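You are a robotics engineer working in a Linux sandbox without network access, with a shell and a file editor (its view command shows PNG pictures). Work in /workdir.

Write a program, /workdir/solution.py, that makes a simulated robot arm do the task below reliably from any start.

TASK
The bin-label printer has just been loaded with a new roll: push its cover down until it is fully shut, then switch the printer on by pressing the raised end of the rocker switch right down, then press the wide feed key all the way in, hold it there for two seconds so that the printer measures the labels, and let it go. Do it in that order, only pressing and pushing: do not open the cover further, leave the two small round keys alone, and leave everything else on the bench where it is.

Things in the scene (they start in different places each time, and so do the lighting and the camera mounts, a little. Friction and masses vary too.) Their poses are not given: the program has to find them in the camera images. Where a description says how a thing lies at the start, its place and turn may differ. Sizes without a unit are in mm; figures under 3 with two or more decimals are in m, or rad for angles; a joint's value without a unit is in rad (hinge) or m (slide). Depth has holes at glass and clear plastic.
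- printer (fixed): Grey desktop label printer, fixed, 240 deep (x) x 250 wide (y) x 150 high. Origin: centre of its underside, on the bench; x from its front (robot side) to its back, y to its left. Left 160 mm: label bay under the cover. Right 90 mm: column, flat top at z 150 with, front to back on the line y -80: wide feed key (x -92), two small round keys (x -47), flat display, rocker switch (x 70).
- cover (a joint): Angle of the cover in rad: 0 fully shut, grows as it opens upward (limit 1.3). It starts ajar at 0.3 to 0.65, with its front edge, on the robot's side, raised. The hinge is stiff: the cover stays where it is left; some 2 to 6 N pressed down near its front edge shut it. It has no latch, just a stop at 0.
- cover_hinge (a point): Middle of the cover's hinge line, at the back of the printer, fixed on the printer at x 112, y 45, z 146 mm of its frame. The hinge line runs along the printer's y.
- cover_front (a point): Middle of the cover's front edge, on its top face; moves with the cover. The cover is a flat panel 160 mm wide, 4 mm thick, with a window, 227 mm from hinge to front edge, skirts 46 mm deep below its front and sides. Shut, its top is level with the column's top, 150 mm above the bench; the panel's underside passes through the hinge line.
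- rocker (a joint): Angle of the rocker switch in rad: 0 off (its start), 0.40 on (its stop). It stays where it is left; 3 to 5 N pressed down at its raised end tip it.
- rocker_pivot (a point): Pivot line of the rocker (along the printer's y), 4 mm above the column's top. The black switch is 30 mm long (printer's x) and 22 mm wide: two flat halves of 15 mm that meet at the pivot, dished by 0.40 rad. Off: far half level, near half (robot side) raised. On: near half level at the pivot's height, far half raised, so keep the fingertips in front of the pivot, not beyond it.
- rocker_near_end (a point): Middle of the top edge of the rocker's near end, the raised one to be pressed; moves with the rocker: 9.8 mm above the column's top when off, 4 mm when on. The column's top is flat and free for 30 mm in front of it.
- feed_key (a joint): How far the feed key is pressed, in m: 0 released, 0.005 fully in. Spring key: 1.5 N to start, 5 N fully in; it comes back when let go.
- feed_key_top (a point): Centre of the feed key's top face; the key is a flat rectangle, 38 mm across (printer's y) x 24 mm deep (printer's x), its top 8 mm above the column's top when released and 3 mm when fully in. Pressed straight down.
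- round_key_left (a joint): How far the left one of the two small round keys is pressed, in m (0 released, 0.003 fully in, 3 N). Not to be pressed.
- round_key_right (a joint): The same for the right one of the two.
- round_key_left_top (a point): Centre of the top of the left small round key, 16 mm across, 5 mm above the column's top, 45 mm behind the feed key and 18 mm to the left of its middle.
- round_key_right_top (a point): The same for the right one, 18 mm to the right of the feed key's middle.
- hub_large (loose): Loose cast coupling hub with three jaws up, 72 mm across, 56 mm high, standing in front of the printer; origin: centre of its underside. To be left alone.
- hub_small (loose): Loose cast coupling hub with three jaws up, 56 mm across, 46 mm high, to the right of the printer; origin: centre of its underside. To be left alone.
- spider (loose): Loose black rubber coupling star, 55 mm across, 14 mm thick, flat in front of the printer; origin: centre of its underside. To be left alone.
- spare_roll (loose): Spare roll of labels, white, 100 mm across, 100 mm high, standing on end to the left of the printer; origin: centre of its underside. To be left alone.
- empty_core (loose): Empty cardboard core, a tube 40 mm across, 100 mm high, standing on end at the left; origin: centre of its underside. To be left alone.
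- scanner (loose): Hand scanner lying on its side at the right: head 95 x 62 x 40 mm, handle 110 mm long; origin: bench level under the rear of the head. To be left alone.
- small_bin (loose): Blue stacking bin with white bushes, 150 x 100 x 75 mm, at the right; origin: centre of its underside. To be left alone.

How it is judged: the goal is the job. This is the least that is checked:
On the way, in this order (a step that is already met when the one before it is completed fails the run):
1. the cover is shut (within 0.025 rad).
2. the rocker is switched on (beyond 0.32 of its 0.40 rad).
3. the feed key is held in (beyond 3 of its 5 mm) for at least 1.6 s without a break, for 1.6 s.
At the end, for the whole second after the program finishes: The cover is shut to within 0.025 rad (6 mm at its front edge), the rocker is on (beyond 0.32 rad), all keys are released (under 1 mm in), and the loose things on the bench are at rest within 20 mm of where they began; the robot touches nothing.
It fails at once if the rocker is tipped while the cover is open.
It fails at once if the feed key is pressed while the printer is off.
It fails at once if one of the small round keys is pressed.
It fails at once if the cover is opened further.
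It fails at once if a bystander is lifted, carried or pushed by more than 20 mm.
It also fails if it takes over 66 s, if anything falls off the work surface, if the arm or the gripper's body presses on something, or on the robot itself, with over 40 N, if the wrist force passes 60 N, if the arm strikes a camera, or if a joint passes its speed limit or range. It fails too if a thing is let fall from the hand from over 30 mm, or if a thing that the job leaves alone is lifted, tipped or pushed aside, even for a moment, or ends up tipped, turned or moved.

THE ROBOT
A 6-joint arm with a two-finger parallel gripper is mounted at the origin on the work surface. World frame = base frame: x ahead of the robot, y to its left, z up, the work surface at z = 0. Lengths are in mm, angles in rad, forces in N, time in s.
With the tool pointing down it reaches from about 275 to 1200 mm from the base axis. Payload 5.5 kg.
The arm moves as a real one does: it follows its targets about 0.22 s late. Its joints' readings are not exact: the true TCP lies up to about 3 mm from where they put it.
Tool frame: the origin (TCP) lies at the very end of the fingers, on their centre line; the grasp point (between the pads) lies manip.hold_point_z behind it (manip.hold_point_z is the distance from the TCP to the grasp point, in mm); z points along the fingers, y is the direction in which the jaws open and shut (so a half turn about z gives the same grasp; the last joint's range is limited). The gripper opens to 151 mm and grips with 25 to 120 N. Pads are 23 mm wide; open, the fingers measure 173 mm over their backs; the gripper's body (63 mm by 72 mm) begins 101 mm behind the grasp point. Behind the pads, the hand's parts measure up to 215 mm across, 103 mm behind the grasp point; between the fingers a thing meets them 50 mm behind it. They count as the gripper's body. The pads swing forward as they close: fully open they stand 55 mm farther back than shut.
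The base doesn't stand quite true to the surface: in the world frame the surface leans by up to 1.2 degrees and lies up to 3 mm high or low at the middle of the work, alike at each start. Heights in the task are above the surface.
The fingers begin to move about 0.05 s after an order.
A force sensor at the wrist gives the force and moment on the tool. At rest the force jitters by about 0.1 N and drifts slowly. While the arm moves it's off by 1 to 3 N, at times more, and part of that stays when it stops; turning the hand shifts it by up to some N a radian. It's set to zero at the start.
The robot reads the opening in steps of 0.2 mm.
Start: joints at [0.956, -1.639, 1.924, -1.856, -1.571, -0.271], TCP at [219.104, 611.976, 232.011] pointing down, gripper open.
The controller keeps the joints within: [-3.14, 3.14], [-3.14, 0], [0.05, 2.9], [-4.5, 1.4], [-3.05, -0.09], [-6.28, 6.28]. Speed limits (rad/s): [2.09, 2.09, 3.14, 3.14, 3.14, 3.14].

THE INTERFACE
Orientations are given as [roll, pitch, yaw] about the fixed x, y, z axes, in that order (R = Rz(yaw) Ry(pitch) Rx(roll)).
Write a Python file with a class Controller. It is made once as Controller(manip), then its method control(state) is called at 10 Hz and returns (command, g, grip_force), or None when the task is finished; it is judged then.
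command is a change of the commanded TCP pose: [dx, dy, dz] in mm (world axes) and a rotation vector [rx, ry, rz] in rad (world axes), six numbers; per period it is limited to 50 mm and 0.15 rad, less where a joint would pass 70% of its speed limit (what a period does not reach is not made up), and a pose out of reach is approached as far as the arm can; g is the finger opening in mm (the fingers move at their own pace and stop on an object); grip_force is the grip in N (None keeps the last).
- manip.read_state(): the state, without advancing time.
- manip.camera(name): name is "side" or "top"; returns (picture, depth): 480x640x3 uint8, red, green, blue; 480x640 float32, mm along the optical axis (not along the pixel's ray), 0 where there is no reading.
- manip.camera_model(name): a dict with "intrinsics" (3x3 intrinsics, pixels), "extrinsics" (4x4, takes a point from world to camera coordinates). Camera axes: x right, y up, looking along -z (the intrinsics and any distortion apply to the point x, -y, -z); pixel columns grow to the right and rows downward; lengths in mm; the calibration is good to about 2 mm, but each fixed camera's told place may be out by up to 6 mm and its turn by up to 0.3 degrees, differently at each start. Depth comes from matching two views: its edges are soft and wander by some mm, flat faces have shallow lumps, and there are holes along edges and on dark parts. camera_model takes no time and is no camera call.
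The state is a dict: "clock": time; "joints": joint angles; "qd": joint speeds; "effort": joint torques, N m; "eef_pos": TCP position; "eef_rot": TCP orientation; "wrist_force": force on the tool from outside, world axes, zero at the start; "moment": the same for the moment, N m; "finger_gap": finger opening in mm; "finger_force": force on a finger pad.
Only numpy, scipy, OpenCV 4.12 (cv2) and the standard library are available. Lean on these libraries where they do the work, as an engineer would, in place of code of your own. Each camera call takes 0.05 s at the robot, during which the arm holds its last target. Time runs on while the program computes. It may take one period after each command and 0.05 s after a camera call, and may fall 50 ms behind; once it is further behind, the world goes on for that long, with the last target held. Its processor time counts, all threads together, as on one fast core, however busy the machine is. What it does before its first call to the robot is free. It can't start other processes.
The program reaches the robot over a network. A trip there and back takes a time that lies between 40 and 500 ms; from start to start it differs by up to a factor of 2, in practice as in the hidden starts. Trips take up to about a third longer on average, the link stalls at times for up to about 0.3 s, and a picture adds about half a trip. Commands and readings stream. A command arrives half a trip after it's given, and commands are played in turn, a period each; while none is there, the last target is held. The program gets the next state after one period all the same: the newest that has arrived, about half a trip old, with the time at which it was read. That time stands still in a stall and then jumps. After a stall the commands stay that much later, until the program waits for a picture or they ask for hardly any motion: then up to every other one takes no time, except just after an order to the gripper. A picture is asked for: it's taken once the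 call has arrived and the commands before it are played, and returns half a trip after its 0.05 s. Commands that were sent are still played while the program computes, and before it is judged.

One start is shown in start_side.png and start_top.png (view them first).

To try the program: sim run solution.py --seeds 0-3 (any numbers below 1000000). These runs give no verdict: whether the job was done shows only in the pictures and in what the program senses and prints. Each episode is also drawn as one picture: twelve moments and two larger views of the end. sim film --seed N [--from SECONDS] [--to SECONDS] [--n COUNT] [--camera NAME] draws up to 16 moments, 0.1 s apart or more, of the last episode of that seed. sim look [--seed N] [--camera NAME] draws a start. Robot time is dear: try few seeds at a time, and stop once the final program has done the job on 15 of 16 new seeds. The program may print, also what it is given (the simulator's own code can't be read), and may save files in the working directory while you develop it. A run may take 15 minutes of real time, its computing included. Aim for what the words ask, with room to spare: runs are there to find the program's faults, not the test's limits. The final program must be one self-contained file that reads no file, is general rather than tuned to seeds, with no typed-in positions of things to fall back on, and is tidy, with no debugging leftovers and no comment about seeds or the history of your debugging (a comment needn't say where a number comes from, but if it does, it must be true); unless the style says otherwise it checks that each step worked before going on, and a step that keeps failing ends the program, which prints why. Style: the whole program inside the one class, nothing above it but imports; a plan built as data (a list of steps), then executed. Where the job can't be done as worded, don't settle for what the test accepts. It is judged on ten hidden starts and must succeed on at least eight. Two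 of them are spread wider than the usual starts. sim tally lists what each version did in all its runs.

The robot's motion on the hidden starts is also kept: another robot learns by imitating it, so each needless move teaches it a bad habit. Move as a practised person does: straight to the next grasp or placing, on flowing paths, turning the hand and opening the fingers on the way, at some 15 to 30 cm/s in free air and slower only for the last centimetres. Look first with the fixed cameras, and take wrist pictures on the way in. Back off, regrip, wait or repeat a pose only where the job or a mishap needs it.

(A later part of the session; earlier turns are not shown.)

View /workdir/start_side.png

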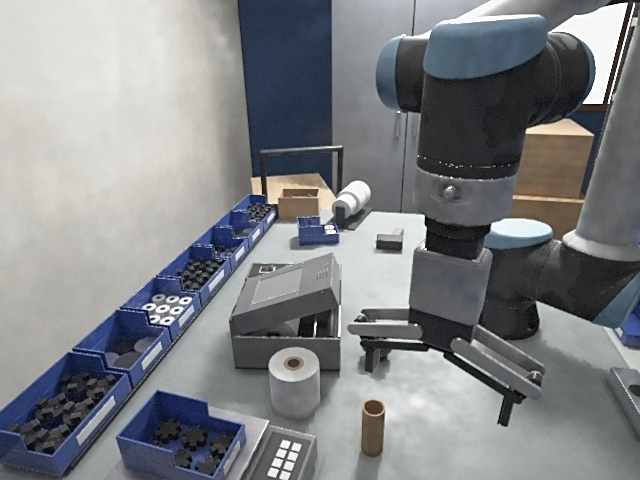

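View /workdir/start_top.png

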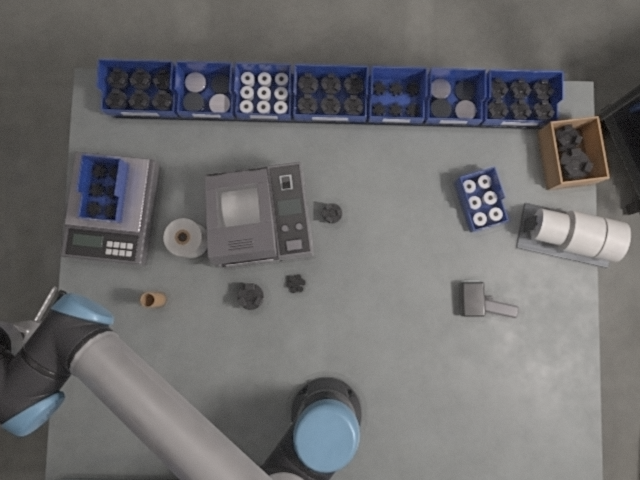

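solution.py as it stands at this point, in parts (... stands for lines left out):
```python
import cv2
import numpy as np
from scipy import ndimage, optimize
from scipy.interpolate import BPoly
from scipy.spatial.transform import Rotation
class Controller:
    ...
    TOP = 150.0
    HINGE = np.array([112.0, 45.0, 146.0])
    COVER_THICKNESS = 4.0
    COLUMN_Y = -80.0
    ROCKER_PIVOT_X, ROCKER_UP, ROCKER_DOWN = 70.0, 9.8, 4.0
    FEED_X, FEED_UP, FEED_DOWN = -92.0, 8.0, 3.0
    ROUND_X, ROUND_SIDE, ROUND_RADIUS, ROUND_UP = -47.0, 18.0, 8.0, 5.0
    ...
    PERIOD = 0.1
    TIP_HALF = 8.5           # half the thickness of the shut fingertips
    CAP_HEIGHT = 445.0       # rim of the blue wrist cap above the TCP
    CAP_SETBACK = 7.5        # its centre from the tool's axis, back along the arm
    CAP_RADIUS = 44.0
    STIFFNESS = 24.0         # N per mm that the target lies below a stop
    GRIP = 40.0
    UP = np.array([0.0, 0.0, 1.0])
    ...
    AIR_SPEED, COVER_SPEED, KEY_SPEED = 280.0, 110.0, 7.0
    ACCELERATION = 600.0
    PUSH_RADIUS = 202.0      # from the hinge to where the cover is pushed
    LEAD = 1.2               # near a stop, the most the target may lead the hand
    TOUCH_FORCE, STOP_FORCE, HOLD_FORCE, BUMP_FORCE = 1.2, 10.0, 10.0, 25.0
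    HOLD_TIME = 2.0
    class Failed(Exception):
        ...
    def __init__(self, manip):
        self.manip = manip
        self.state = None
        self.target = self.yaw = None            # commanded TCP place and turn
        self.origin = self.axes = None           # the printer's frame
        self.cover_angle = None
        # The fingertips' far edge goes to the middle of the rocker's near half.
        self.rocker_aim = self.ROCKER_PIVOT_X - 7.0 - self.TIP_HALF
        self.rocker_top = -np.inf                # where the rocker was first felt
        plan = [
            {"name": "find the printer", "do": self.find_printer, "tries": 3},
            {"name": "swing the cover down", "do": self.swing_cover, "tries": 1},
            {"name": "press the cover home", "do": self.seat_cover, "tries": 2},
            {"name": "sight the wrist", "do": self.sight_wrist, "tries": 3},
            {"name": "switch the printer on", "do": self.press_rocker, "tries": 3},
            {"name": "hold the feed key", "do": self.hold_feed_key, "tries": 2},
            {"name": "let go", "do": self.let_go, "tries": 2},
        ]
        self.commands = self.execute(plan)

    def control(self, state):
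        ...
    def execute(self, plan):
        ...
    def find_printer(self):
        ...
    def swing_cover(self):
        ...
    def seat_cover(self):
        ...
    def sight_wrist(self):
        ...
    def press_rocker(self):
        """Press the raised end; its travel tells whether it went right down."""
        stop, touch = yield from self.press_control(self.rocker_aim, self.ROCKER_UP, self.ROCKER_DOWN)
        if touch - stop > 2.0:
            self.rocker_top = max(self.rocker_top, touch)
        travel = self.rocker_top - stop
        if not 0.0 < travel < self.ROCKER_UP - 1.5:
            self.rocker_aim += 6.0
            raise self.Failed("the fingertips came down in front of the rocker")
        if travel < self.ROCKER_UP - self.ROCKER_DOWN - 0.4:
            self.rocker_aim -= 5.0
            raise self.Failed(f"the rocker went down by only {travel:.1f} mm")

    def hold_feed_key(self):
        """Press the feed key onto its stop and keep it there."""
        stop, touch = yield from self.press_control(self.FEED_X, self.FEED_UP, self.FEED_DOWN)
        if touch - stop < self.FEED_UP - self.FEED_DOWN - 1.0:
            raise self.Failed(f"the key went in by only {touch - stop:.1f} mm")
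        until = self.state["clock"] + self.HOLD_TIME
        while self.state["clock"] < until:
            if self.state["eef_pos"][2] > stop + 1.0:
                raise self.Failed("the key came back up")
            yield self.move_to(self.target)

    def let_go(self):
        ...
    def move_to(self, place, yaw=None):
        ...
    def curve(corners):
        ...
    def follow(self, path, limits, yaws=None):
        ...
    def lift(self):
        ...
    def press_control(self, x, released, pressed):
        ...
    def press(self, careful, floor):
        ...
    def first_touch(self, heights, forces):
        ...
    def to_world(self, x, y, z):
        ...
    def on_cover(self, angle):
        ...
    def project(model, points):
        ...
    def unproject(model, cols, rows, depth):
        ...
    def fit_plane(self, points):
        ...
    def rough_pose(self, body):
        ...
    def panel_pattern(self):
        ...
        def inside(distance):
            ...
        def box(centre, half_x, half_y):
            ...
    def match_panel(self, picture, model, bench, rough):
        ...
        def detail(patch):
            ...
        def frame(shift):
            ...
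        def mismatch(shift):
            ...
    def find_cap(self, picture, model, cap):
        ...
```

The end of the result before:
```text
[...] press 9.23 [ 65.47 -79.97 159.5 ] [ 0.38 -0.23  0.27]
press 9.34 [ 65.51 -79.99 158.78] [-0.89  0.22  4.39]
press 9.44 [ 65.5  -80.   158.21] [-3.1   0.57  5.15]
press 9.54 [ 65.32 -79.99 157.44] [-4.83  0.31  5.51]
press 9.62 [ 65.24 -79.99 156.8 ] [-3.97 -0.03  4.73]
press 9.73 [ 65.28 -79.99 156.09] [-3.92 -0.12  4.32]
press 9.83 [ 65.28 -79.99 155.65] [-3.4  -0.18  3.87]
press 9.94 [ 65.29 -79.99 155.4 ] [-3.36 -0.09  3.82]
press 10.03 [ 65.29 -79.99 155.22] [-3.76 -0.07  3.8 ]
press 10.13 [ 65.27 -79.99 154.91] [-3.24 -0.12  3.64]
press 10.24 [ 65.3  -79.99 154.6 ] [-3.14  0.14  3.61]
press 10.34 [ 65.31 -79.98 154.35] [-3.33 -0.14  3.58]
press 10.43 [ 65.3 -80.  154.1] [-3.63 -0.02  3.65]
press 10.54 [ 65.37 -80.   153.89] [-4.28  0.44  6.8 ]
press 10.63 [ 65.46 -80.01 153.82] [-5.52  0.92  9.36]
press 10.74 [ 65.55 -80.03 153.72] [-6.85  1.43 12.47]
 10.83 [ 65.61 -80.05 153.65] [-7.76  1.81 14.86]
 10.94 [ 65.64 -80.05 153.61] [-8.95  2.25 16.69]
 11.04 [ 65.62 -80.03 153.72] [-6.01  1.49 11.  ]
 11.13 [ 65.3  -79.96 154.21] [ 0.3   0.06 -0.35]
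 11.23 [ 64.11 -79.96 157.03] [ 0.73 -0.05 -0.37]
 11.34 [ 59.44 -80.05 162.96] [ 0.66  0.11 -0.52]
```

```bash
cd /workdir; python3 - <<'E'
s=open('solution.py').read()
a=s.index('        """Press the raised end; its travel');b=s.index('    def hold_feed_key')
s=s[:a]+'''        """Press the raised end; the stop's height and the travel tell how it went."""
        stop, touch = yield from self.press_control(self.rocker_aim, self.ROCKER_UP, self.ROCKER_DOWN)
        if stop < self.to_world(self.rocker_aim, self.COLUMN_Y, self.TOP + self.ROCKER_DOWN / 4)[2]:
            self.rocker_top = stop + self.ROCKER_UP
            self.rocker_aim += 8.0
            raise self.Failed("the fingertips came down on the column, in front of the rocker")
        self.rocker_top = max(self.rocker_top, touch)
        travel = self.rocker_top - stop
        if travel < self.ROCKER_UP - self.ROCKER_DOWN - 0.4:
            self.rocker_aim -= 7.0
            raise self.Failed(f"the rocker went down by only {travel:.1f} mm")

'''+s[b:]
s=s.replace("# where the rocker was first felt","# height of its raised end, as felt")
open('solution.py','w').write(s)
E
sed -i 's/e=11 if/e=15 if/' inj.py
(cat solution.py; echo "NAME='j'"; cat logwrap.py inj.py) > exp.py; sim run exp.py --seeds 3-4
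```

```text
seed 3: ran (24.67 s, 0.19 s of it while the program computed)
  peaks (forces smoothed over 0.04 s; joint_speed as a share of its limit): {'wrist_N': 26.45, 'joint_speed': 0.3}
  printed:
    origin [ 5.214e+02 -5.390e+01 -5.000e-01] yaw -0.25 cover 0.33
    press stop-careful -3.03 travel 0.19  t 4.0..6.6
    shift [-0.4  3.4  0. ]
    INJECTED -10
    press stop-careful -6.21 travel 4.52  t 8.1..12.9
    switch the printer on: the fingertips came down on the column, in front of the rocker
    press stop-careful -2.43 travel 2.56  t 13.6..16.8
    press stop-careful -1.29 travel 5.35  t 17.9..20.5
    Done: cover shut, printer on, feed key held and released.
seed 4: ran (19.45 s, 0.18 s of it while the program computed)
  peaks (forces smoothed over 0.04 s; joint_speed as a share of its limit): {'wrist_N': 21.25, 'joint_speed': 0.27}
  printed:
    origin [ 5.417e+02  1.833e+02 -4.000e-01] yaw 0.27 cover 0.51
    press stop-careful -4.55 travel 0.25  t 3.8..6.9
    shift [2.1 0.9 0. ]
    INJECTED 15
    press stop-careful -0.66 travel 3.47  t 8.4..10.6
    switch the printer on: the rocker went down by only 3.5 mm
    press stop-careful -2.17 travel 2.35  t 11.2..14.0
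    switch the printer on: the rocker went down by only 5.0 mm
    press stop-careful -2.19 travel 0.51  t 14.7..17.4
    switch the printer on: the rocker went down by only 5.1 mm
    Stopped: could not switch the printer on.
seed 3 drawn, picture: /workdir/pics/film_20_3.png
seed 4 drawn, picture: /workdir/pics/film_20_4.png
2 run
```

```bash
cd /workdir; python3 - <<'E'
s=open('solution.py').read()
def rp(a,b):
    global s
    assert a in s,a
    s=s.replace(a,b)
rp("""        if travel < self.ROCKER_UP - self.ROCKER_DOWN - 0.4:
""","""        # On a retry, the same stop height at a new place shows that the near half is level.
        level = abs(stop - self.rocker_stop) < 0.3
        self.rocker_stop = stop
        if travel < self.ROCKER_UP - self.ROCKER_DOWN - 0.4 and not level:
""")
rp("as felt\n","as felt\n        self.rocker_stop = np.inf                # height at which the last press on it stopped\n")
open('solution.py','w').write(s)
E
(cat solution.py; echo "NAME='j'"; cat logwrap.py inj.py) > exp.py; sim run exp.py --seeds 4-4; sim run solution.py --seeds 100-103
```

```text
seed 4: ran (24.85 s, 0.18 s of it while the program computed)
  peaks (forces smoothed over 0.04 s; joint_speed as a share of its limit): {'wrist_N': 21.25, 'joint_speed': 0.27}
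  printed:
    origin [ 5.417e+02  1.833e+02 -4.000e-01] yaw 0.27 cover 0.51
    press stop-careful -4.55 travel 0.25  t 3.8..6.9
    shift [2.1 0.9 0. ]
    INJECTED 15
    press stop-careful -0.66 travel 3.47  t 8.4..10.6
    switch the printer on: the rocker went down by only 3.5 mm
    press stop-careful -2.17 travel 2.35  t 11.2..14.0
    switch the printer on: the rocker went down by only 5.0 mm
    press stop-careful -2.19 travel 0.51  t 14.7..17.4
    press stop-careful -0.94 travel 5.17  t 18.5..20.7
    Done: cover shut, printer on, feed key held and released.
seed 4 drawn, picture: /workdir/pics/film_21_4.png
1 run
seed 100: ran (18.42 s, 0.19 s of it while the program computed)
  peaks (forces smoothed over 0.04 s; joint_speed as a share of its limit): {'wrist_N': 22.03, 'joint_speed': 0.24}
  printed:
    Done: cover shut, printer on, feed key held and released.
seed 101: ran (19.67 s, 0.19 s of it while the program computed)
  peaks (forces smoothed over 0.04 s; joint_speed as a share of its limit): {'wrist_N': 23.53, 'joint_speed': 0.28}
  printed:
    Done: cover shut, printer on, feed key held and released.
seed 102: ran (19.29 s, 0.2 s of it while the program computed)
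  peaks (forces smoothed over 0.04 s; joint_speed as a share of its limit): {'wrist_N': 22.68, 'joint_speed': 0.24}
  printed:
    Done: cover shut, printer on, feed key held and released.
seed 103: ran (19.45 s, 0.19 s of it while the program computed)
  peaks (forces smoothed over 0.04 s; joint_speed as a share of its limit): {'wrist_N': 22.72, 'joint_speed': 0.26}
  printed:
    Done: cover shut, printer on, feed key held and released.
seed 100 drawn, picture: /workdir/pics/film_25_100.png
seed 101 drawn, picture: /workdir/pics/film_25_101.png
seed 102 drawn, picture: /workdir/pics/film_25_102.png
seed 103 drawn, picture: /workdir/pics/film_25_103.png
4 run
```

View /workdir/pics/film_25_101.png

```bash
cd /workdir; cat solution.py | sed -n 1,260p; python3 - <<'E'
import pickle,glob,numpy as np
np.set_printoptions(precision=2,suppress=True,linewidth=160)
log,rec,o,ax=pickle.load(open(glob.glob('data/i_543*')[0],'rb'))
for t,s,p in log:
    if s['clock']>10.9 or 2<s['clock']<7.6:print(t,round(s['clock'],2),(s['eef_pos']-o)@ax,s['wrist_force']@ax)
E
```

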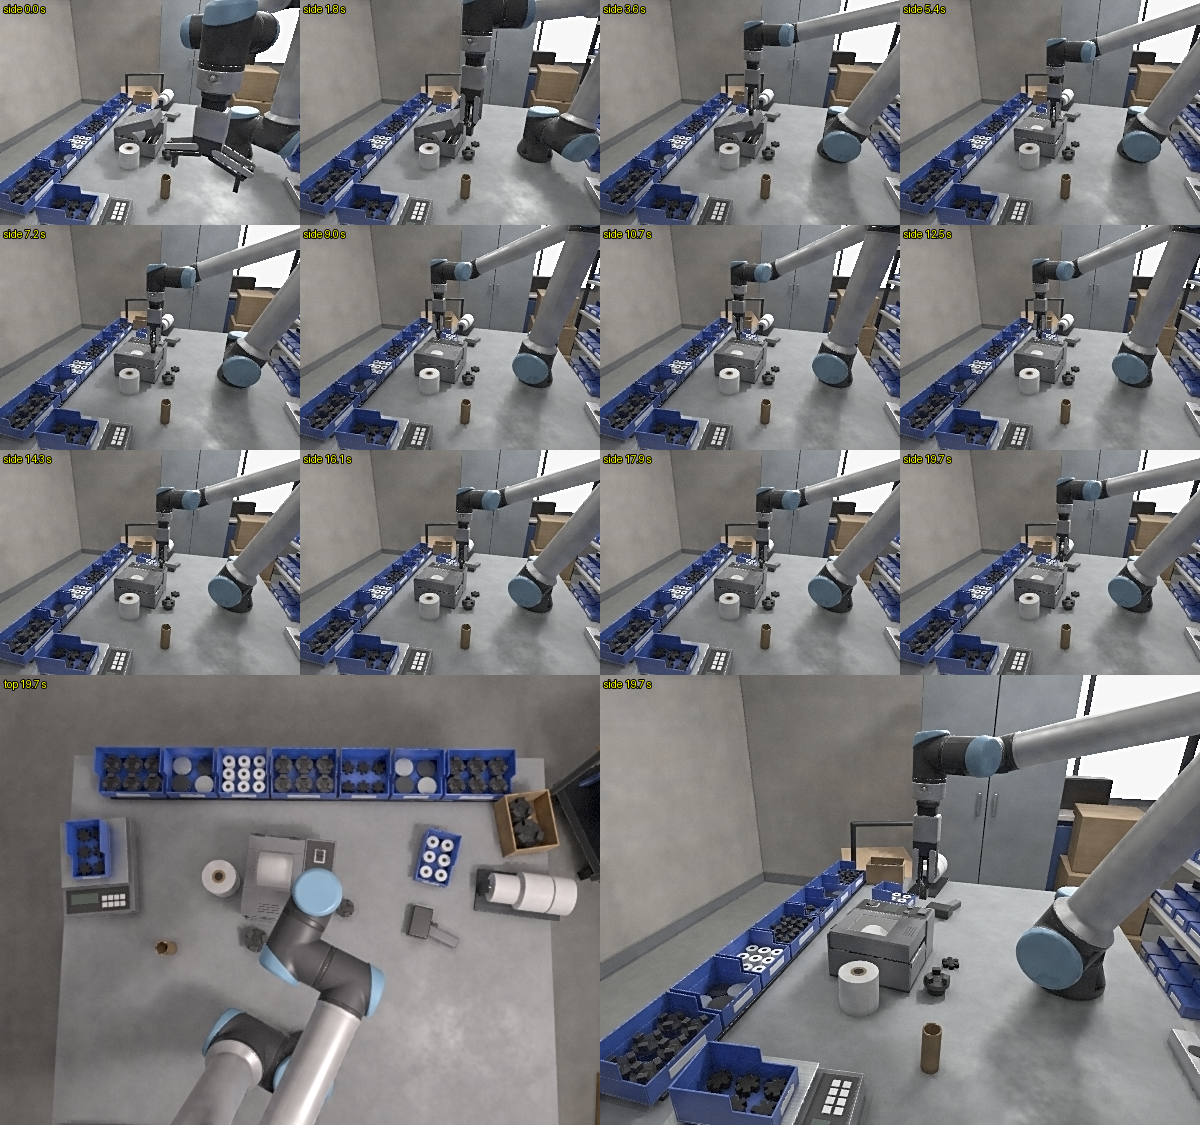

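```text
import cv2
import numpy as np
from scipy import ndimage, optimize
from scipy.interpolate import BPoly
from scipy.spatial.transform import Rotation


class Controller:
    """Shuts the label printer's cover, switches it on and holds its feed key.

    The top camera finds the printer. Everything is pressed with the shut
    fingertips, and each press ends on a stop felt by the wrist sensor.
    Lengths are in mm, angles in rad, forces in N, times in s.
    """

    # The printer, in its own frame.
    TOP = 150.0
    HINGE = np.array([112.0, 45.0, 146.0])
    COVER_THICKNESS = 4.0
    COLUMN_Y = -80.0
    ROCKER_PIVOT_X, ROCKER_UP, ROCKER_DOWN = 70.0, 9.8, 4.0
    FEED_X, FEED_UP, FEED_DOWN = -92.0, 8.0, 3.0
    ROUND_X, ROUND_SIDE, ROUND_RADIUS, ROUND_UP = -47.0, 18.0, 8.0, 5.0

    # The robot.
    PERIOD = 0.1
    TIP_HALF = 8.5           # half the thickness of the shut fingertips
    CAP_HEIGHT = 445.0       # rim of the blue wrist cap above the TCP
    CAP_SETBACK = 7.5        # its centre from the tool's axis, back along the arm
    CAP_RADIUS = 44.0
    STIFFNESS = 24.0         # N per mm that the target lies below a stop
    GRIP = 40.0
    UP = np.array([0.0, 0.0, 1.0])

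    # Moving and pressing.
    AIR_SPEED, COVER_SPEED, KEY_SPEED = 280.0, 110.0, 7.0
    ACCELERATION = 600.0
    PUSH_RADIUS = 202.0      # from the hinge to where the cover is pushed
    LEAD = 1.2               # near a stop, the most the target may lead the hand
    TOUCH_FORCE, STOP_FORCE, HOLD_FORCE, BUMP_FORCE = 1.2, 10.0, 10.0, 25.0
    HOLD_TIME = 2.0

    class Failed(Exception):
        """A step did not have the effect it should have."""

    def __init__(self, manip):
        self.manip = manip
        self.state = None
        self.target = self.yaw = None            # commanded TCP place and turn
        self.origin = self.axes = None           # the printer's frame
        self.cover_angle = None
        # The fingertips' far edge goes to the middle of the rocker's near half.
        self.rocker_aim = self.ROCKER_PIVOT_X - 7.0 - self.TIP_HALF
        self.rocker_top = -np.inf                # height of its raised end, as felt
        self.rocker_stop = np.inf                # height at which the last press on it stopped
        plan = [
            {"name": "find the printer", "do": self.find_printer, "tries": 3},
            {"name": "swing the cover down", "do": self.swing_cover, "tries": 1},
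            {"name": "press the cover home", "do": self.seat_cover, "tries": 2},
            {"name": "sight the wrist", "do": self.sight_wrist, "tries": 3},
            {"name": "switch the printer on", "do": self.press_rocker, "tries": 3},
            {"name": "hold the feed key", "do": self.hold_feed_key, "tries": 2},
            {"name": "let go", "do": self.let_go, "tries": 2},
        ]
        self.commands = self.execute(plan)

    def control(self, state):
        self.state = state
        if self.target is None:
            self.target = np.array(state["eef_pos"], float)
            self.yaw = float(state["eef_rot"][2])
        return next(self.commands, None)

    def execute(self, plan):
        """Yield the steps' commands; stop at a step that fails all its tries."""
        for step in plan:
            for _ in range(step["tries"]):
                try:
                    yield from step["do"]() or ()
                    break
                except self.Failed as why:
                    print(f"{step['name']}: {why}")
            else:
                print(f"Stopped: could not {step['name']}.")
                if self.origin is not None:
                    yield from self.lift()
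                return
        print("Done: cover shut, printer on, feed key held and released.")

    # ------------------------------------------------------------------ steps

    def find_printer(self):
        """Place the printer roughly by its shape, then exactly by its panel."""
        picture, depth = self.manip.camera("top")
        model = self.manip.camera_model("top")
        rows, cols = np.indices(depth.shape)
        points = self.unproject(model, cols, rows, depth)
        reach = np.hypot(points[..., 0], points[..., 1])
        seen = (depth > 0) & (reach > 250) & (reach < 1000)

        bench = self.fit_plane(points[seen & (np.abs(points[..., 2]) < 35)][::40])
        points[..., 2] -= points[..., :2] @ bench[:2] + bench[2]
        clear_of_hand = np.linalg.norm(points[..., :2] - self.target[:2], axis=-1) > 120
        tall = seen & clear_of_hand & (points[..., 2] > 135) & (points[..., 2] < 330)
        labels, count = ndimage.label(ndimage.binary_opening(tall, iterations=2))
        if count == 0:
            raise self.Failed("nothing as tall as the printer is in view")
        body = points[labels == 1 + np.bincount(labels.ravel())[1:].argmax()]

        origin, axes, match = self.match_panel(picture, model, bench, self.rough_pose(body))
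        if match < 0.55:
            raise self.Failed(f"the control panel is not recognised (match {match:.2f})")

        back, side, up = ((body - origin) @ axes - self.HINGE).T
        radius = np.hypot(back, up)
        front = (np.abs(side) < 60) & (radius > 160) & (radius < 210)
        if front.sum() < 100:
            raise self.Failed("the front of the cover is not in view")
        angles = np.arctan2(up, -back) - self.COVER_THICKNESS / radius
        self.origin, self.axes = origin, axes
        self.cover_angle = float(np.median(angles[front]))

    def swing_cover(self):
        """In one motion, reach over the cover and follow its arc until nearly shut."""
        angles = np.linspace(self.cover_angle + 0.1, 0.02, 80)
        arc = np.array([self.on_cover(angle) for angle in angles])
        normal = self.axes @ [np.sin(angles[0]), 0.0, np.cos(angles[0])]
        above = arc[0] + 80 * normal
        rise = self.target + (above - self.target) / 4
        rise[2] = max(above[2], self.target[2])
        reach = self.curve([self.target, rise, above, arc[0]])[:-1]
        limits = np.r_[np.full(len(reach), self.AIR_SPEED), np.full(len(arc), self.COVER_SPEED)]
        # The jaws line up with the printer's x, by the shorter way round.
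        turn = np.arctan2(self.axes[1, 0], self.axes[0, 0]) - self.yaw
        turn = turn % np.pi - np.pi / 2
        shares = np.r_[np.linspace(0.0, 1.0, len(reach)), np.ones(len(arc))]
        yield from self.follow(np.vstack([reach, arc]), limits, self.yaw + turn * shares)

    def seat_cover(self):
        """Press the cover onto its stop, which also gives the printer's true height."""
        shut = self.on_cover(0.0)[2]
        stop, _ = yield from self.press(shut + 3.5, shut - 10.0)
        if stop > shut + 8.0:
            raise self.Failed(f"the cover stops {stop - shut:.0f} mm too high")
        self.origin[2] += stop - shut

    def sight_wrist(self):
        """Cancel the camera's mounting error by where it sees the resting wrist's cap."""
        picture, _ = self.manip.camera("top")
        model = self.manip.camera_model("top")
        state = self.manip.read_state()
        arm = Rotation.from_euler("z", state["joints"][0])
        cap = state["eef_pos"] + arm.apply([-self.CAP_SETBACK, 0.0, self.CAP_HEIGHT])
        centre = self.find_cap(picture, model, cap)
        eye, ahead = self.unproject(model, *centre, np.array([0.0, 1.0]))
        seen = eye + (ahead - eye) * (cap[2] - eye[2]) / (ahead[2] - eye[2])
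        error = np.linalg.norm(seen - cap)
        if error > 20.0:
            raise self.Failed(f"the wrist is seen {error:.0f} mm from where it should be")
        self.origin += cap - seen

    def press_rocker(self):
        """Press the raised end; the stop's height and the travel tell how it went."""
        stop, touch = yield from self.press_control(self.rocker_aim, self.ROCKER_UP, self.ROCKER_DOWN)
        if stop < self.to_world(self.rocker_aim, self.COLUMN_Y, self.TOP + self.ROCKER_DOWN / 4)[2]:
            self.rocker_top = stop + self.ROCKER_UP
            self.rocker_aim += 8.0
            raise self.Failed("the fingertips came down on the column, in front of the rocker")
        self.rocker_top = max(self.rocker_top, touch)
        travel = self.rocker_top - stop
        # On a retry, the same stop height at a new place shows that the near half is level.
        level = abs(stop - self.rocker_stop) < 0.3
        self.rocker_stop = stop
        if travel < self.ROCKER_UP - self.ROCKER_DOWN - 0.4 and not level:
            self.rocker_aim -= 7.0
            raise self.Failed(f"the rocker went down by only {travel:.1f} mm")

    def hold_feed_key(self):
        """Press the feed key onto its stop and keep it there."""
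        stop, touch = yield from self.press_control(self.FEED_X, self.FEED_UP, self.FEED_DOWN)
        if touch - stop < self.FEED_UP - self.FEED_DOWN - 1.0:
            raise self.Failed(f"the key went in by only {touch - stop:.1f} mm")
        until = self.state["clock"] + self.HOLD_TIME
        while self.state["clock"] < until:
            if self.state["eef_pos"][2] > stop + 1.0:
                raise self.Failed("the key came back up")
            yield self.move_to(self.target)

    def let_go(self):
        """Lift straight off the key and make sure the hand is clear."""
        yield from self.lift()
        clear = self.to_world(self.FEED_X, self.COLUMN_Y, self.TOP + self.FEED_UP + 10.0)[2]
        for _ in range(15):
            if self.state["eef_pos"][2] > clear:
                return
            yield self.move_to(self.target)
        raise self.Failed("the hand has not come off the key")

    # ----------------------------------------------------------------- motion

    def move_to(self, place, yaw=None):
        """The command that puts the target at a place, with the fingers shut."""
        yaw = self.yaw if yaw is None else yaw
        command = np.r_[place - self.target, 0.0, 0.0, yaw - self.yaw]
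        self.target, self.yaw = np.array(place, float), yaw
        return command, 0.0, self.GRIP

    @staticmethod
    def curve(corners):
        """Points along the Bezier curve with the given control points."""
        return BPoly(np.array(corners)[:, None], [0, 1])(np.linspace(0, 1, 150))

    def follow(self, path, limits, yaws=None):
        """Travel along a path, within its speed limits and the acceleration limit."""
        chords = np.diff(path, axis=0)
        lengths = np.linalg.norm(chords, axis=1)
        bends = np.linalg.norm(np.diff(chords / lengths[:, None], axis=0), axis=1) / lengths[1:]
        squares = np.minimum(np.square(limits), np.r_[0.0, self.ACCELERATION / (bends + 1e-9), 0.0])
        gain = 2 * self.ACCELERATION * np.r_[0.0, np.cumsum(lengths)]
        speeds = np.sqrt((squares + np.abs(gain[:, None] - gain)).min(axis=1))
        times = np.r_[0.0, np.cumsum(2 * lengths / (speeds[1:] + speeds[:-1]))]
        poses = np.c_[path, np.full(len(path), self.yaw) if yaws is None else yaws]
        for time in np.linspace(0.0, times[-1], int(np.ceil(times[-1] / self.PERIOD)) + 1)[1:]:
            under_way = np.linalg.norm(self.state["eef_pos"] - path[0]) > 5.0
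            if under_way and np.linalg.norm(self.state["wrist_force"]) > self.BUMP_FORCE:
                yield self.move_to(self.state["eef_pos"])
                raise self.Failed("the hand ran into something")
            pose = np.array([np.interp(time, times, column) for column in poses.T])
            yield self.move_to(pose[:3], pose[3])

    def lift(self):
        """Rise straight up, clear of the printer's controls."""
        path = np.linspace(self.target, self.target + 45 * self.UP, 40)
        yield from self.follow(path, self.AIR_SPEED)

    def press_control(self, x, released, pressed):
        """Hop over to a control on the column and press it; returns as press does."""
        over = self.to_world(x, self.COLUMN_Y, self.TOP + released + 3.0)
        crest = over[2] + min(35.0, 10.0 + np.linalg.norm(over - self.target) / 3)
        hop = self.curve([self.target, np.r_[self.target[:2], crest],
                          np.r_[over[:2], crest], over + 8 * self.UP, over])
        yield from self.follow(hop, self.AIR_SPEED)
        bottom = self.to_world(x, self.COLUMN_Y, self.TOP + pressed)[2]
        return (yield from self.press(bottom + 1.2, bottom - 7.0))

    def press(self, careful, floor):
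        """Press down until a stop is felt, then rest on it with the holding force.

        Below the height `careful` the target leads the last reading by at most
        LEAD, which bounds the force however late the readings come.
        Returns the heights of the stop and of the first touch before it.
        """
        trace = []
        unloaded = np.clip(self.state["wrist_force"][2], -3.0, 3.0)
        deadline = self.state["clock"] + 12.0
        while True:
            height, force = self.state["eef_pos"][2], self.state["wrist_force"][2]
            trace.append((height, force))
            if force - unloaded > self.STOP_FORCE:
                break
 2.03 [-81.81 223.91 312.11] [-0.04 -0.27  0.66]
 2.13 [-72.41 198.32 312.29] [-0.07  0.63  0.91]
 2.23 [-63.41 172.61 311.43] [0.29 0.22 0.05]
 2.33 [-55.64 148.94 309.56] [-0.23  0.56  0.53]
 2.42 [-48.58 125.36 306.41] [ 0.38 -0.48 -0.21]
 2.53 [-41.67  97.18 300.25] [-0.05 -0.48  0.54]
 2.63 [-38.53  77.07 293.3 ] [ 0.41 -1.12  1.06]
 2.73 [-38.22  63.3  285.95] [ 0.8  -0.81  0.31]
 2.83 [-40.72  53.07 276.67] [ 1.25 -0.87  0.16]
 2.92 [-44.24  48.9  269.29] [0.83 0.06 0.44]
 3.03 [-50.18  46.19 258.83] [ 0.08 -0.13 -0.38]
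 3.12 [-54.97  45.32 250.45] [0.44 0.47 0.51]
 3.23 [-60.25  44.93 240.48] [0.51 1.   2.1 ]
 3.32 [-64.15  44.83 232.43] [0.17 0.92 3.37]
 3.43 [-69.05  44.77 220.9 ] [0.11 0.69 2.54]
 3.53 [-72.71  44.73 210.79] [-0.66  1.35  2.59]
 3.62 [-75.58  44.71 201.39] [-1.16  1.41  2.42]
 3.73 [-78.38  44.69 190.09] [-0.65  0.33  2.82]
press 3.83 [-80.41  44.67 179.58] [-1.38  0.11  2.21]
press 3.92 [-81.79  44.67 170.55] [-0.92  0.13  1.14]
press 3.97 [-82.18  44.66 167.11] [-0.37 -0.54  0.85]
press 3.97 [-82.18  44.66 167.11] [-0.37 -0.54  0.85]
press 4.23 [-83.22  44.65 156.37] [ 1.88 -0.27  1.26]
press 4.33 [-83.27  44.65 155.47] [ 1.82 -0.01  1.28]
press 4.42 [-83.28  44.65 155.11] [ 1.76 -0.08  1.54]
press 4.53 [-83.29  44.65 154.91] [1.67 0.   1.45]
press 4.63 [-83.29  44.65 154.73] [ 1.69 -0.01  1.57]
press 4.73 [-83.31  44.65 154.47] [ 1.66 -0.02  1.54]
press 4.83 [-83.31  44.66 154.22] [ 1.65 -0.09  1.63]
press 4.93 [-83.32  44.65 153.99] [ 1.51 -0.    1.7 ]
press 5.03 [-83.32  44.65 153.76] [1.41 0.04 1.51]
press 5.12 [-83.33  44.64 153.54] [1.42 0.09 1.4 ]
press 5.22 [-83.33  44.65 153.33] [ 1.53 -0.06  1.39]
press 5.33 [-83.34  44.66 153.05] [ 1.44 -0.21  1.61]
press 5.43 [-83.34  44.65 152.83] [1.25 0.2  1.56]
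press 5.53 [-83.35  44.65 152.62] [ 1.31 -0.09  1.51]
press 5.63 [-83.36  44.65 152.36] [ 1.33 -0.03  1.61]
press 5.72 [-83.36  44.66 152.16] [ 1.26 -0.17  1.69]
press 5.83 [-83.37  44.66 151.9 ] [ 1.17 -0.16  1.61]
press 5.93 [-83.37  44.65 151.66] [ 1.05 -0.11  1.56]
press 6.03 [-83.38  44.65 151.44] [ 1.06 -0.14  1.53]
press 6.13 [-83.38  44.66 151.2 ] [ 1.14 -0.06  1.42]
press 6.23 [-83.38  44.65 150.97] [ 1.05 -0.27  1.5 ]
press 6.32 [-83.39  44.65 150.77] [ 0.91 -0.33  1.61]
press 6.42 [-83.38  44.65 150.53] [ 0.85 -0.34  1.51]
press 6.53 [-83.4   44.66 150.26] [ 0.92 -0.38  1.66]
press 6.62 [-83.35  44.65 150.13] [-0.7   0.03  5.24]
press 6.73 [-83.3   44.64 150.06] [-3.28  0.46  9.91]
press 6.83 [-83.24  44.64 150.01] [-5.39  0.74 14.13]
 6.92 [-83.18  44.62 149.98] [-7.33  1.01 17.78]
 7.24 [-83.23  44.63 150.06] [-3.7   0.37 10.57]
 7.34 [-83.29  44.65 150.15] [-0.28  0.03  3.54]
 7.43 [-83.5   44.59 150.86] [ 0.04  0.11 -0.69]
 7.54 [-82.21  43.45 154.86] [-0.13  0.3  -0.39]
 10.94 [ 65.64 -80.05 153.61] [-8.95  2.25 16.69]
 11.04 [ 65.62 -80.03 153.72] [-6.01  1.49 11.  ]
 11.13 [ 65.3  -79.96 154.21] [ 0.3   0.06 -0.35]
 11.23 [ 64.11 -79.96 157.03] [ 0.73 -0.05 -0.37]
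 11.34 [ 59.44 -80.05 162.96] [ 0.66  0.11 -0.52]
 11.43 [ 51.94 -80.16 168.52] [ 1.32  0.1  -0.25]
 11.53 [ 36.18 -80.36 175.47] [ 1.62  0.57 -0.24]
 11.64 [ 14.49 -80.58 180.92] [ 1.45 -0.7  -0.39]
 11.73 [ -6.81 -80.75 183.49] [0.5  0.68 0.08]
 11.84 [-32.33 -80.79 183.74] [-0.77 -0.63  0.57]
 11.94 [-53.37 -80.69 181.33] [-0.85 -0.55  1.62]
press 12.04 [-69.92 -80.51 176.88] [-1.02 -0.8   0.18]
press 12.14 [-81.01 -80.28 171.24] [-0.66 -0.41 -0.09]
press 12.23 [-86.66 -80.15 166.76] [-0.24  0.03 -0.5 ]
press 12.32 [-89.59 -80.03 163.6 ] [0.05 0.23 0.34]
press 12.43 [-91.07 -80.   161.46] [-0.11 -0.24 -0.1 ]
press 12.54 [-91.64 -80.   160.14] [ 0.24 -0.34 -0.07]
press 12.64 [-91.85 -79.99 159.23] [0.18 0.   0.17]
press 12.72 [-91.95 -79.98 158.56] [0.24 0.02 0.11]
press 12.82 [-91.93 -80.   157.9 ] [-0.26  0.31  1.88]
press 12.93 [-91.94 -79.99 157.14] [-0.64  0.38  2.45]
press 13.03 [-91.93 -80.   156.48] [-0.61  0.61  2.93]
press 13.13 [-91.93 -80.01 155.79] [-0.96  0.58  3.14]
press 13.22 [-91.93 -79.99 155.22] [-1.05  0.69  3.6 ]
press 13.34 [-91.92 -80.   154.76] [-1.31  0.97  4.21]
press 13.44 [-91.93 -80.   154.56] [-1.17  0.91  4.37]
press 13.53 [-91.93 -80.   154.43] [-1.41  0.95  4.25]
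press 13.64 [-91.91 -80.01 154.19] [-1.44  1.14  4.48]
press 13.73 [-91.92 -80.   153.93] [-1.49  0.99  4.61]
press 13.83 [-91.92 -80.   153.72] [-1.48  1.07  4.8 ]
press 13.93 [-91.92 -80.   153.52] [-1.6   1.1   4.91]
press 14.03 [-91.9  -80.   153.33] [-2.76  1.62  7.77]
press 14.14 [-91.84 -80.03 153.25] [-4.68  2.67 11.78]
 14.24 [-91.8  -80.04 153.18] [-6.53  3.41 15.09]
 14.33 [-91.77 -80.04 153.13] [-7.97  4.09 17.61]
 14.43 [-91.79 -80.04 153.19] [-6.75  3.46 15.03]
 14.54 [-91.81 -80.03 153.25] [-5.18  2.79 11.91]
 14.64 [-91.83 -80.03 153.28] [-4.38  2.48 10.56]
 14.74 [-91.84 -80.03 153.29] [-4.17  2.22 10.07]
 14.83 [-91.84 -80.03 153.29] [-3.97  2.18  9.94]
 14.94 [-91.85 -80.02 153.28] [-3.97  2.09  9.74]
 15.04 [-91.84 -80.02 153.3 ] [-3.83  2.1   9.78]
 15.12 [-91.84 -80.02 153.3 ] [-3.89  2.16  9.73]
 15.24 [-91.84 -80.03 153.3 ] [-3.88  2.13  9.66]
 15.33 [-91.84 -80.03 153.29] [-3.85  2.06  9.65]
 15.43 [-91.85 -80.03 153.29] [-3.91  2.11  9.71]
 15.54 [-91.85 -80.03 153.29] [-3.87  2.07  9.79]
 15.64 [-91.84 -80.02 153.29] [-3.77  2.21  9.78]
 15.74 [-91.84 -80.04 153.31] [-3.84  2.15  9.75]
 15.83 [-91.84 -80.03 153.3 ] [-3.89  2.13  9.74]
 15.94 [-91.84 -80.03 153.3 ] [-3.89  2.04  9.81]
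 15.98 [-91.84 -80.02 153.29] [-3.81  2.11  9.76]
 16.14 [-91.84 -80.02 153.3 ] [-3.96  2.12  9.72]
 16.24 [-91.85 -80.03 153.29] [-3.89  2.19  9.76]
 16.33 [-91.84 -80.02 153.29] [-3.85  2.09  9.69]
 16.43 [-91.85 -80.02 153.33] [-3.42  1.86  8.52]
 16.53 [-91.94 -79.98 153.96] [-1.11  0.59  3.98]
 16.64 [-91.98 -79.99 157.4 ] [ 0.69 -0.78  1.11]
 16.74 [-92.05 -79.99 164.29] [ 0.34 -0.37 -0.95]
 16.83 [-91.88 -80.08 173.25] [-0.38  0.25  0.52]
```

```bash
cd /workdir; sim run solution.py --seeds 104-109 | grep -v drawn
```

```text
seed 104: ran (18.77 s, 0.2 s of it while the program computed)
  peaks (forces smoothed over 0.04 s; joint_speed as a share of its limit): {'wrist_N': 22.18, 'joint_speed': 0.26}
  printed:
    Done: cover shut, printer on, feed key held and released.
seed 105: ran (18.94 s, 0.18 s of it while the program computed)
  peaks (forces smoothed over 0.04 s; joint_speed as a share of its limit): {'wrist_N': 24.6, 'joint_speed': 0.26}
  printed:
    Done: cover shut, printer on, feed key held and released.
seed 106: ran (19.11 s, 0.21 s of it while the program computed)
  peaks (forces smoothed over 0.04 s; joint_speed as a share of its limit): {'wrist_N': 23.1, 'joint_speed': 0.27}
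  printed:
    Done: cover shut, printer on, feed key held and released.
seed 107: ran (19.27 s, 0.19 s of it while the program computed)
  peaks (forces smoothed over 0.04 s; joint_speed as a share of its limit): {'wrist_N': 22.79, 'joint_speed': 0.28}
  printed:
    Done: cover shut, printer on, feed key held and released.
seed 108: ran (18.55 s, 0.17 s of it while the program computed)
  peaks (forces smoothed over 0.04 s; joint_speed as a share of its limit): {'wrist_N': 22.29, 'joint_speed': 0.27}
  printed:
    Done: cover shut, printer on, feed key held and released.
seed 109: ran (18.86 s, 0.17 s of it while the program computed)
  peaks (forces smoothed over 0.04 s; joint_speed as a share of its limit): {'wrist_N': 23.02, 'joint_speed': 0.3}
  printed:
    Done: cover shut, printer on, feed key held and released.
6 run
```

```bash
cd /workdir; sim run solution.py --seeds 110-115 | grep -v drawn; python3 - <<'E'
import cv2,glob,numpy as np
T=[]
for n in range(100,116):
    im=cv2.imread(glob.glob('/workdir/pics/film_*_%d.png'%n)[0]);T.append(cv2.resize(im[835:1055,780:1020],None,fx=2,fy=2,interpolation=cv2.INTER_CUBIC))
cv2.imwrite('/workdir/T.png',np.vstack([np.hstack(T[i:i+4]) for i in range(0,16,4)]))
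E
sim tally
```

View /workdir/T.png

```text
seed 110: ran (18.1 s, 0.19 s of it while the program computed)
  peaks (forces smoothed over 0.04 s; joint_speed as a share of its limit): {'wrist_N': 20.43, 'joint_speed': 0.27}
  printed:
    Done: cover shut, printer on, feed key held and released.
seed 111: ran (19.12 s, 0.2 s of it while the program computed)
  peaks (forces smoothed over 0.04 s; joint_speed as a share of its limit): {'wrist_N': 22.74, 'joint_speed': 0.29}
  printed:
    Done: cover shut, printer on, feed key held and released.
seed 112: ran (17.94 s, 0.18 s of it while the program computed)
  peaks (forces smoothed over 0.04 s; joint_speed as a share of its limit): {'wrist_N': 24.15, 'joint_speed': 0.23}
  printed:
    Done: cover shut, printer on, feed key held and released.
seed 113: ran (19.7 s, 0.18 s of it while the program computed)
  peaks (forces smoothed over 0.04 s; joint_speed as a share of its limit): {'wrist_N': 22.23, 'joint_speed': 0.29}
  printed:
    Done: cover shut, printer on, feed key held and released.
seed 114: ran (19.07 s, 0.17 s of it while the program computed)
  peaks (forces smoothed over 0.04 s; joint_speed as a share of its limit): {'wrist_N': 23.0, 'joint_speed': 0.27}
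  printed:
    Done: cover shut, printer on, feed key held and released.
seed 115: ran (18.64 s, 0.17 s of it while the program computed)
  peaks (forces smoothed over 0.04 s; joint_speed as a share of its limit): {'wrist_N': 22.83, 'joint_speed': 0.33}
  printed:
    Done: cover shut, printer on, feed key held and released.
6 run
version 1, probe.py: 8 runs, on seeds 0-7; peak wrist force 0 N, highest fall 0 mm, largest shift of a thing to be left alone 0 mm
version 2, exp.py: 1 runs, on seeds 0; peak wrist force 48 N, highest fall 0 mm, largest shift of a thing to be left alone 0 mm
version 3, exp.py: 7 runs, on seeds 1-7; peak wrist force 25 N, highest fall 0 mm, largest shift of a thing to be left alone 0 mm
version 4, exp.py: 2 runs, on seeds 3-4; peak wrist force 26 N, highest fall 0 mm, largest shift of a thing to be left alone 0 mm
version 5, exp.py: 2 runs, on seeds 3-4; peak wrist force 26 N, highest fall 0 mm, largest shift of a thing to be left alone 0 mm
version 6, exp.py: 1 runs, on seeds 4; peak wrist force 21 N, highest fall 0 mm, largest shift of a thing to be left alone 0 mm
version 7, solution.py as it stands: 16 runs, on seeds 100-115; peak wrist force 25 N, highest fall 0 mm, largest shift of a thing to be left alone 0 mm
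```

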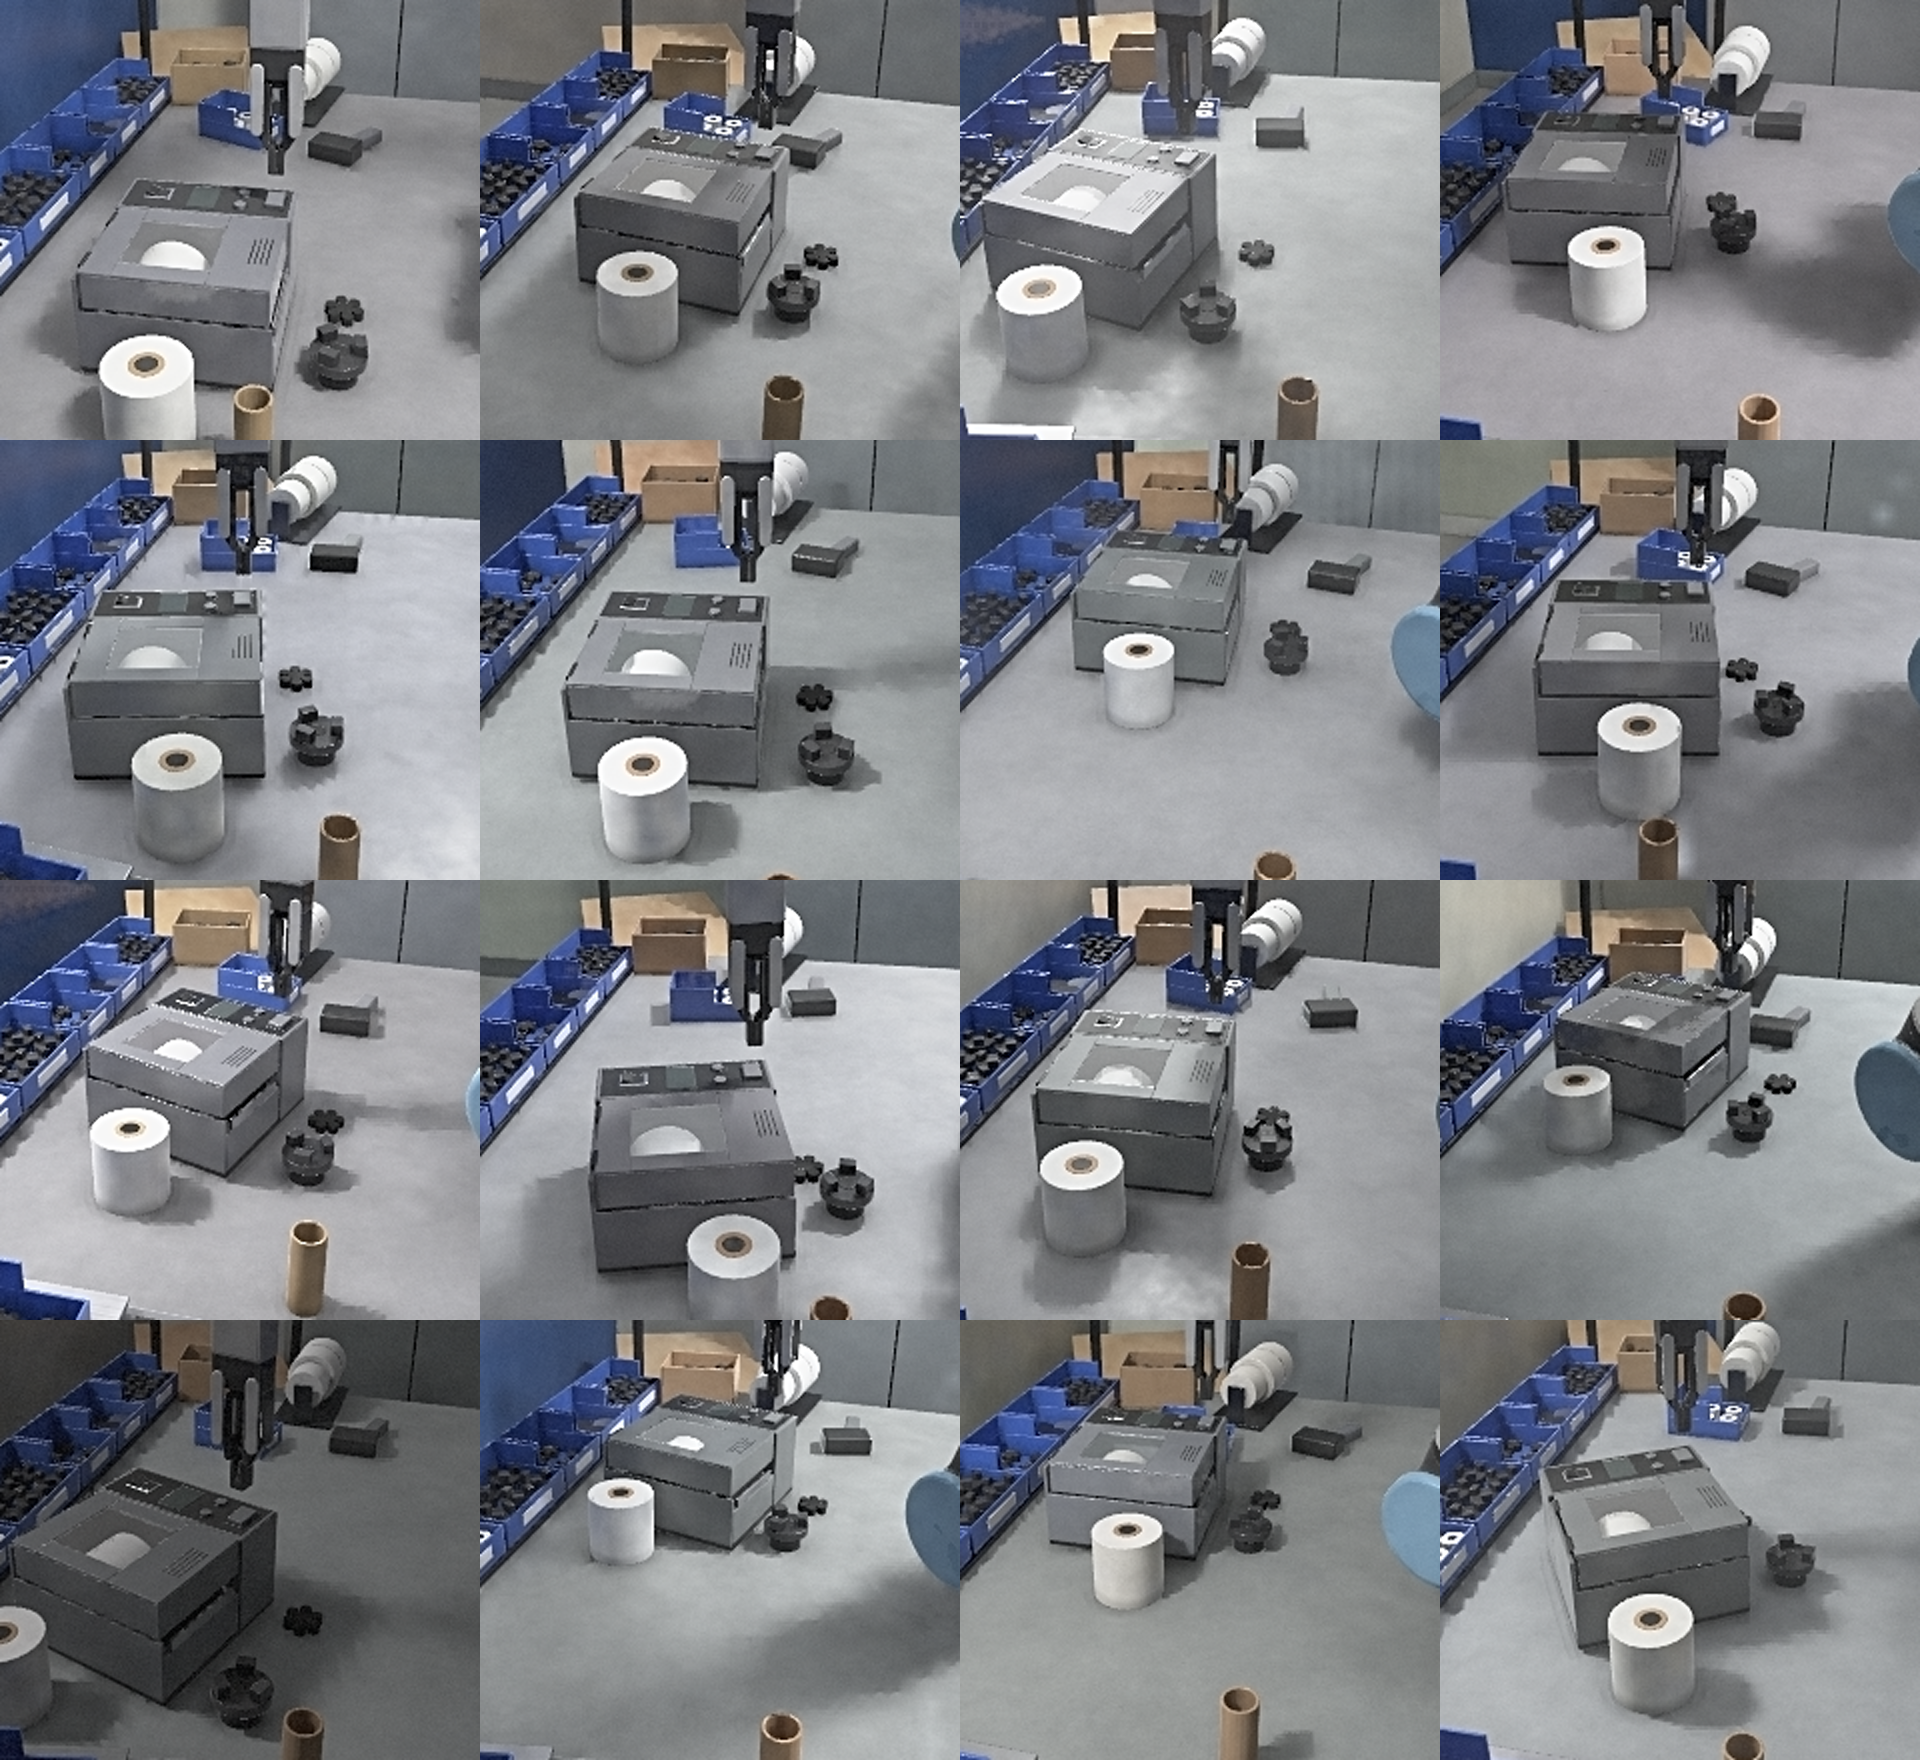

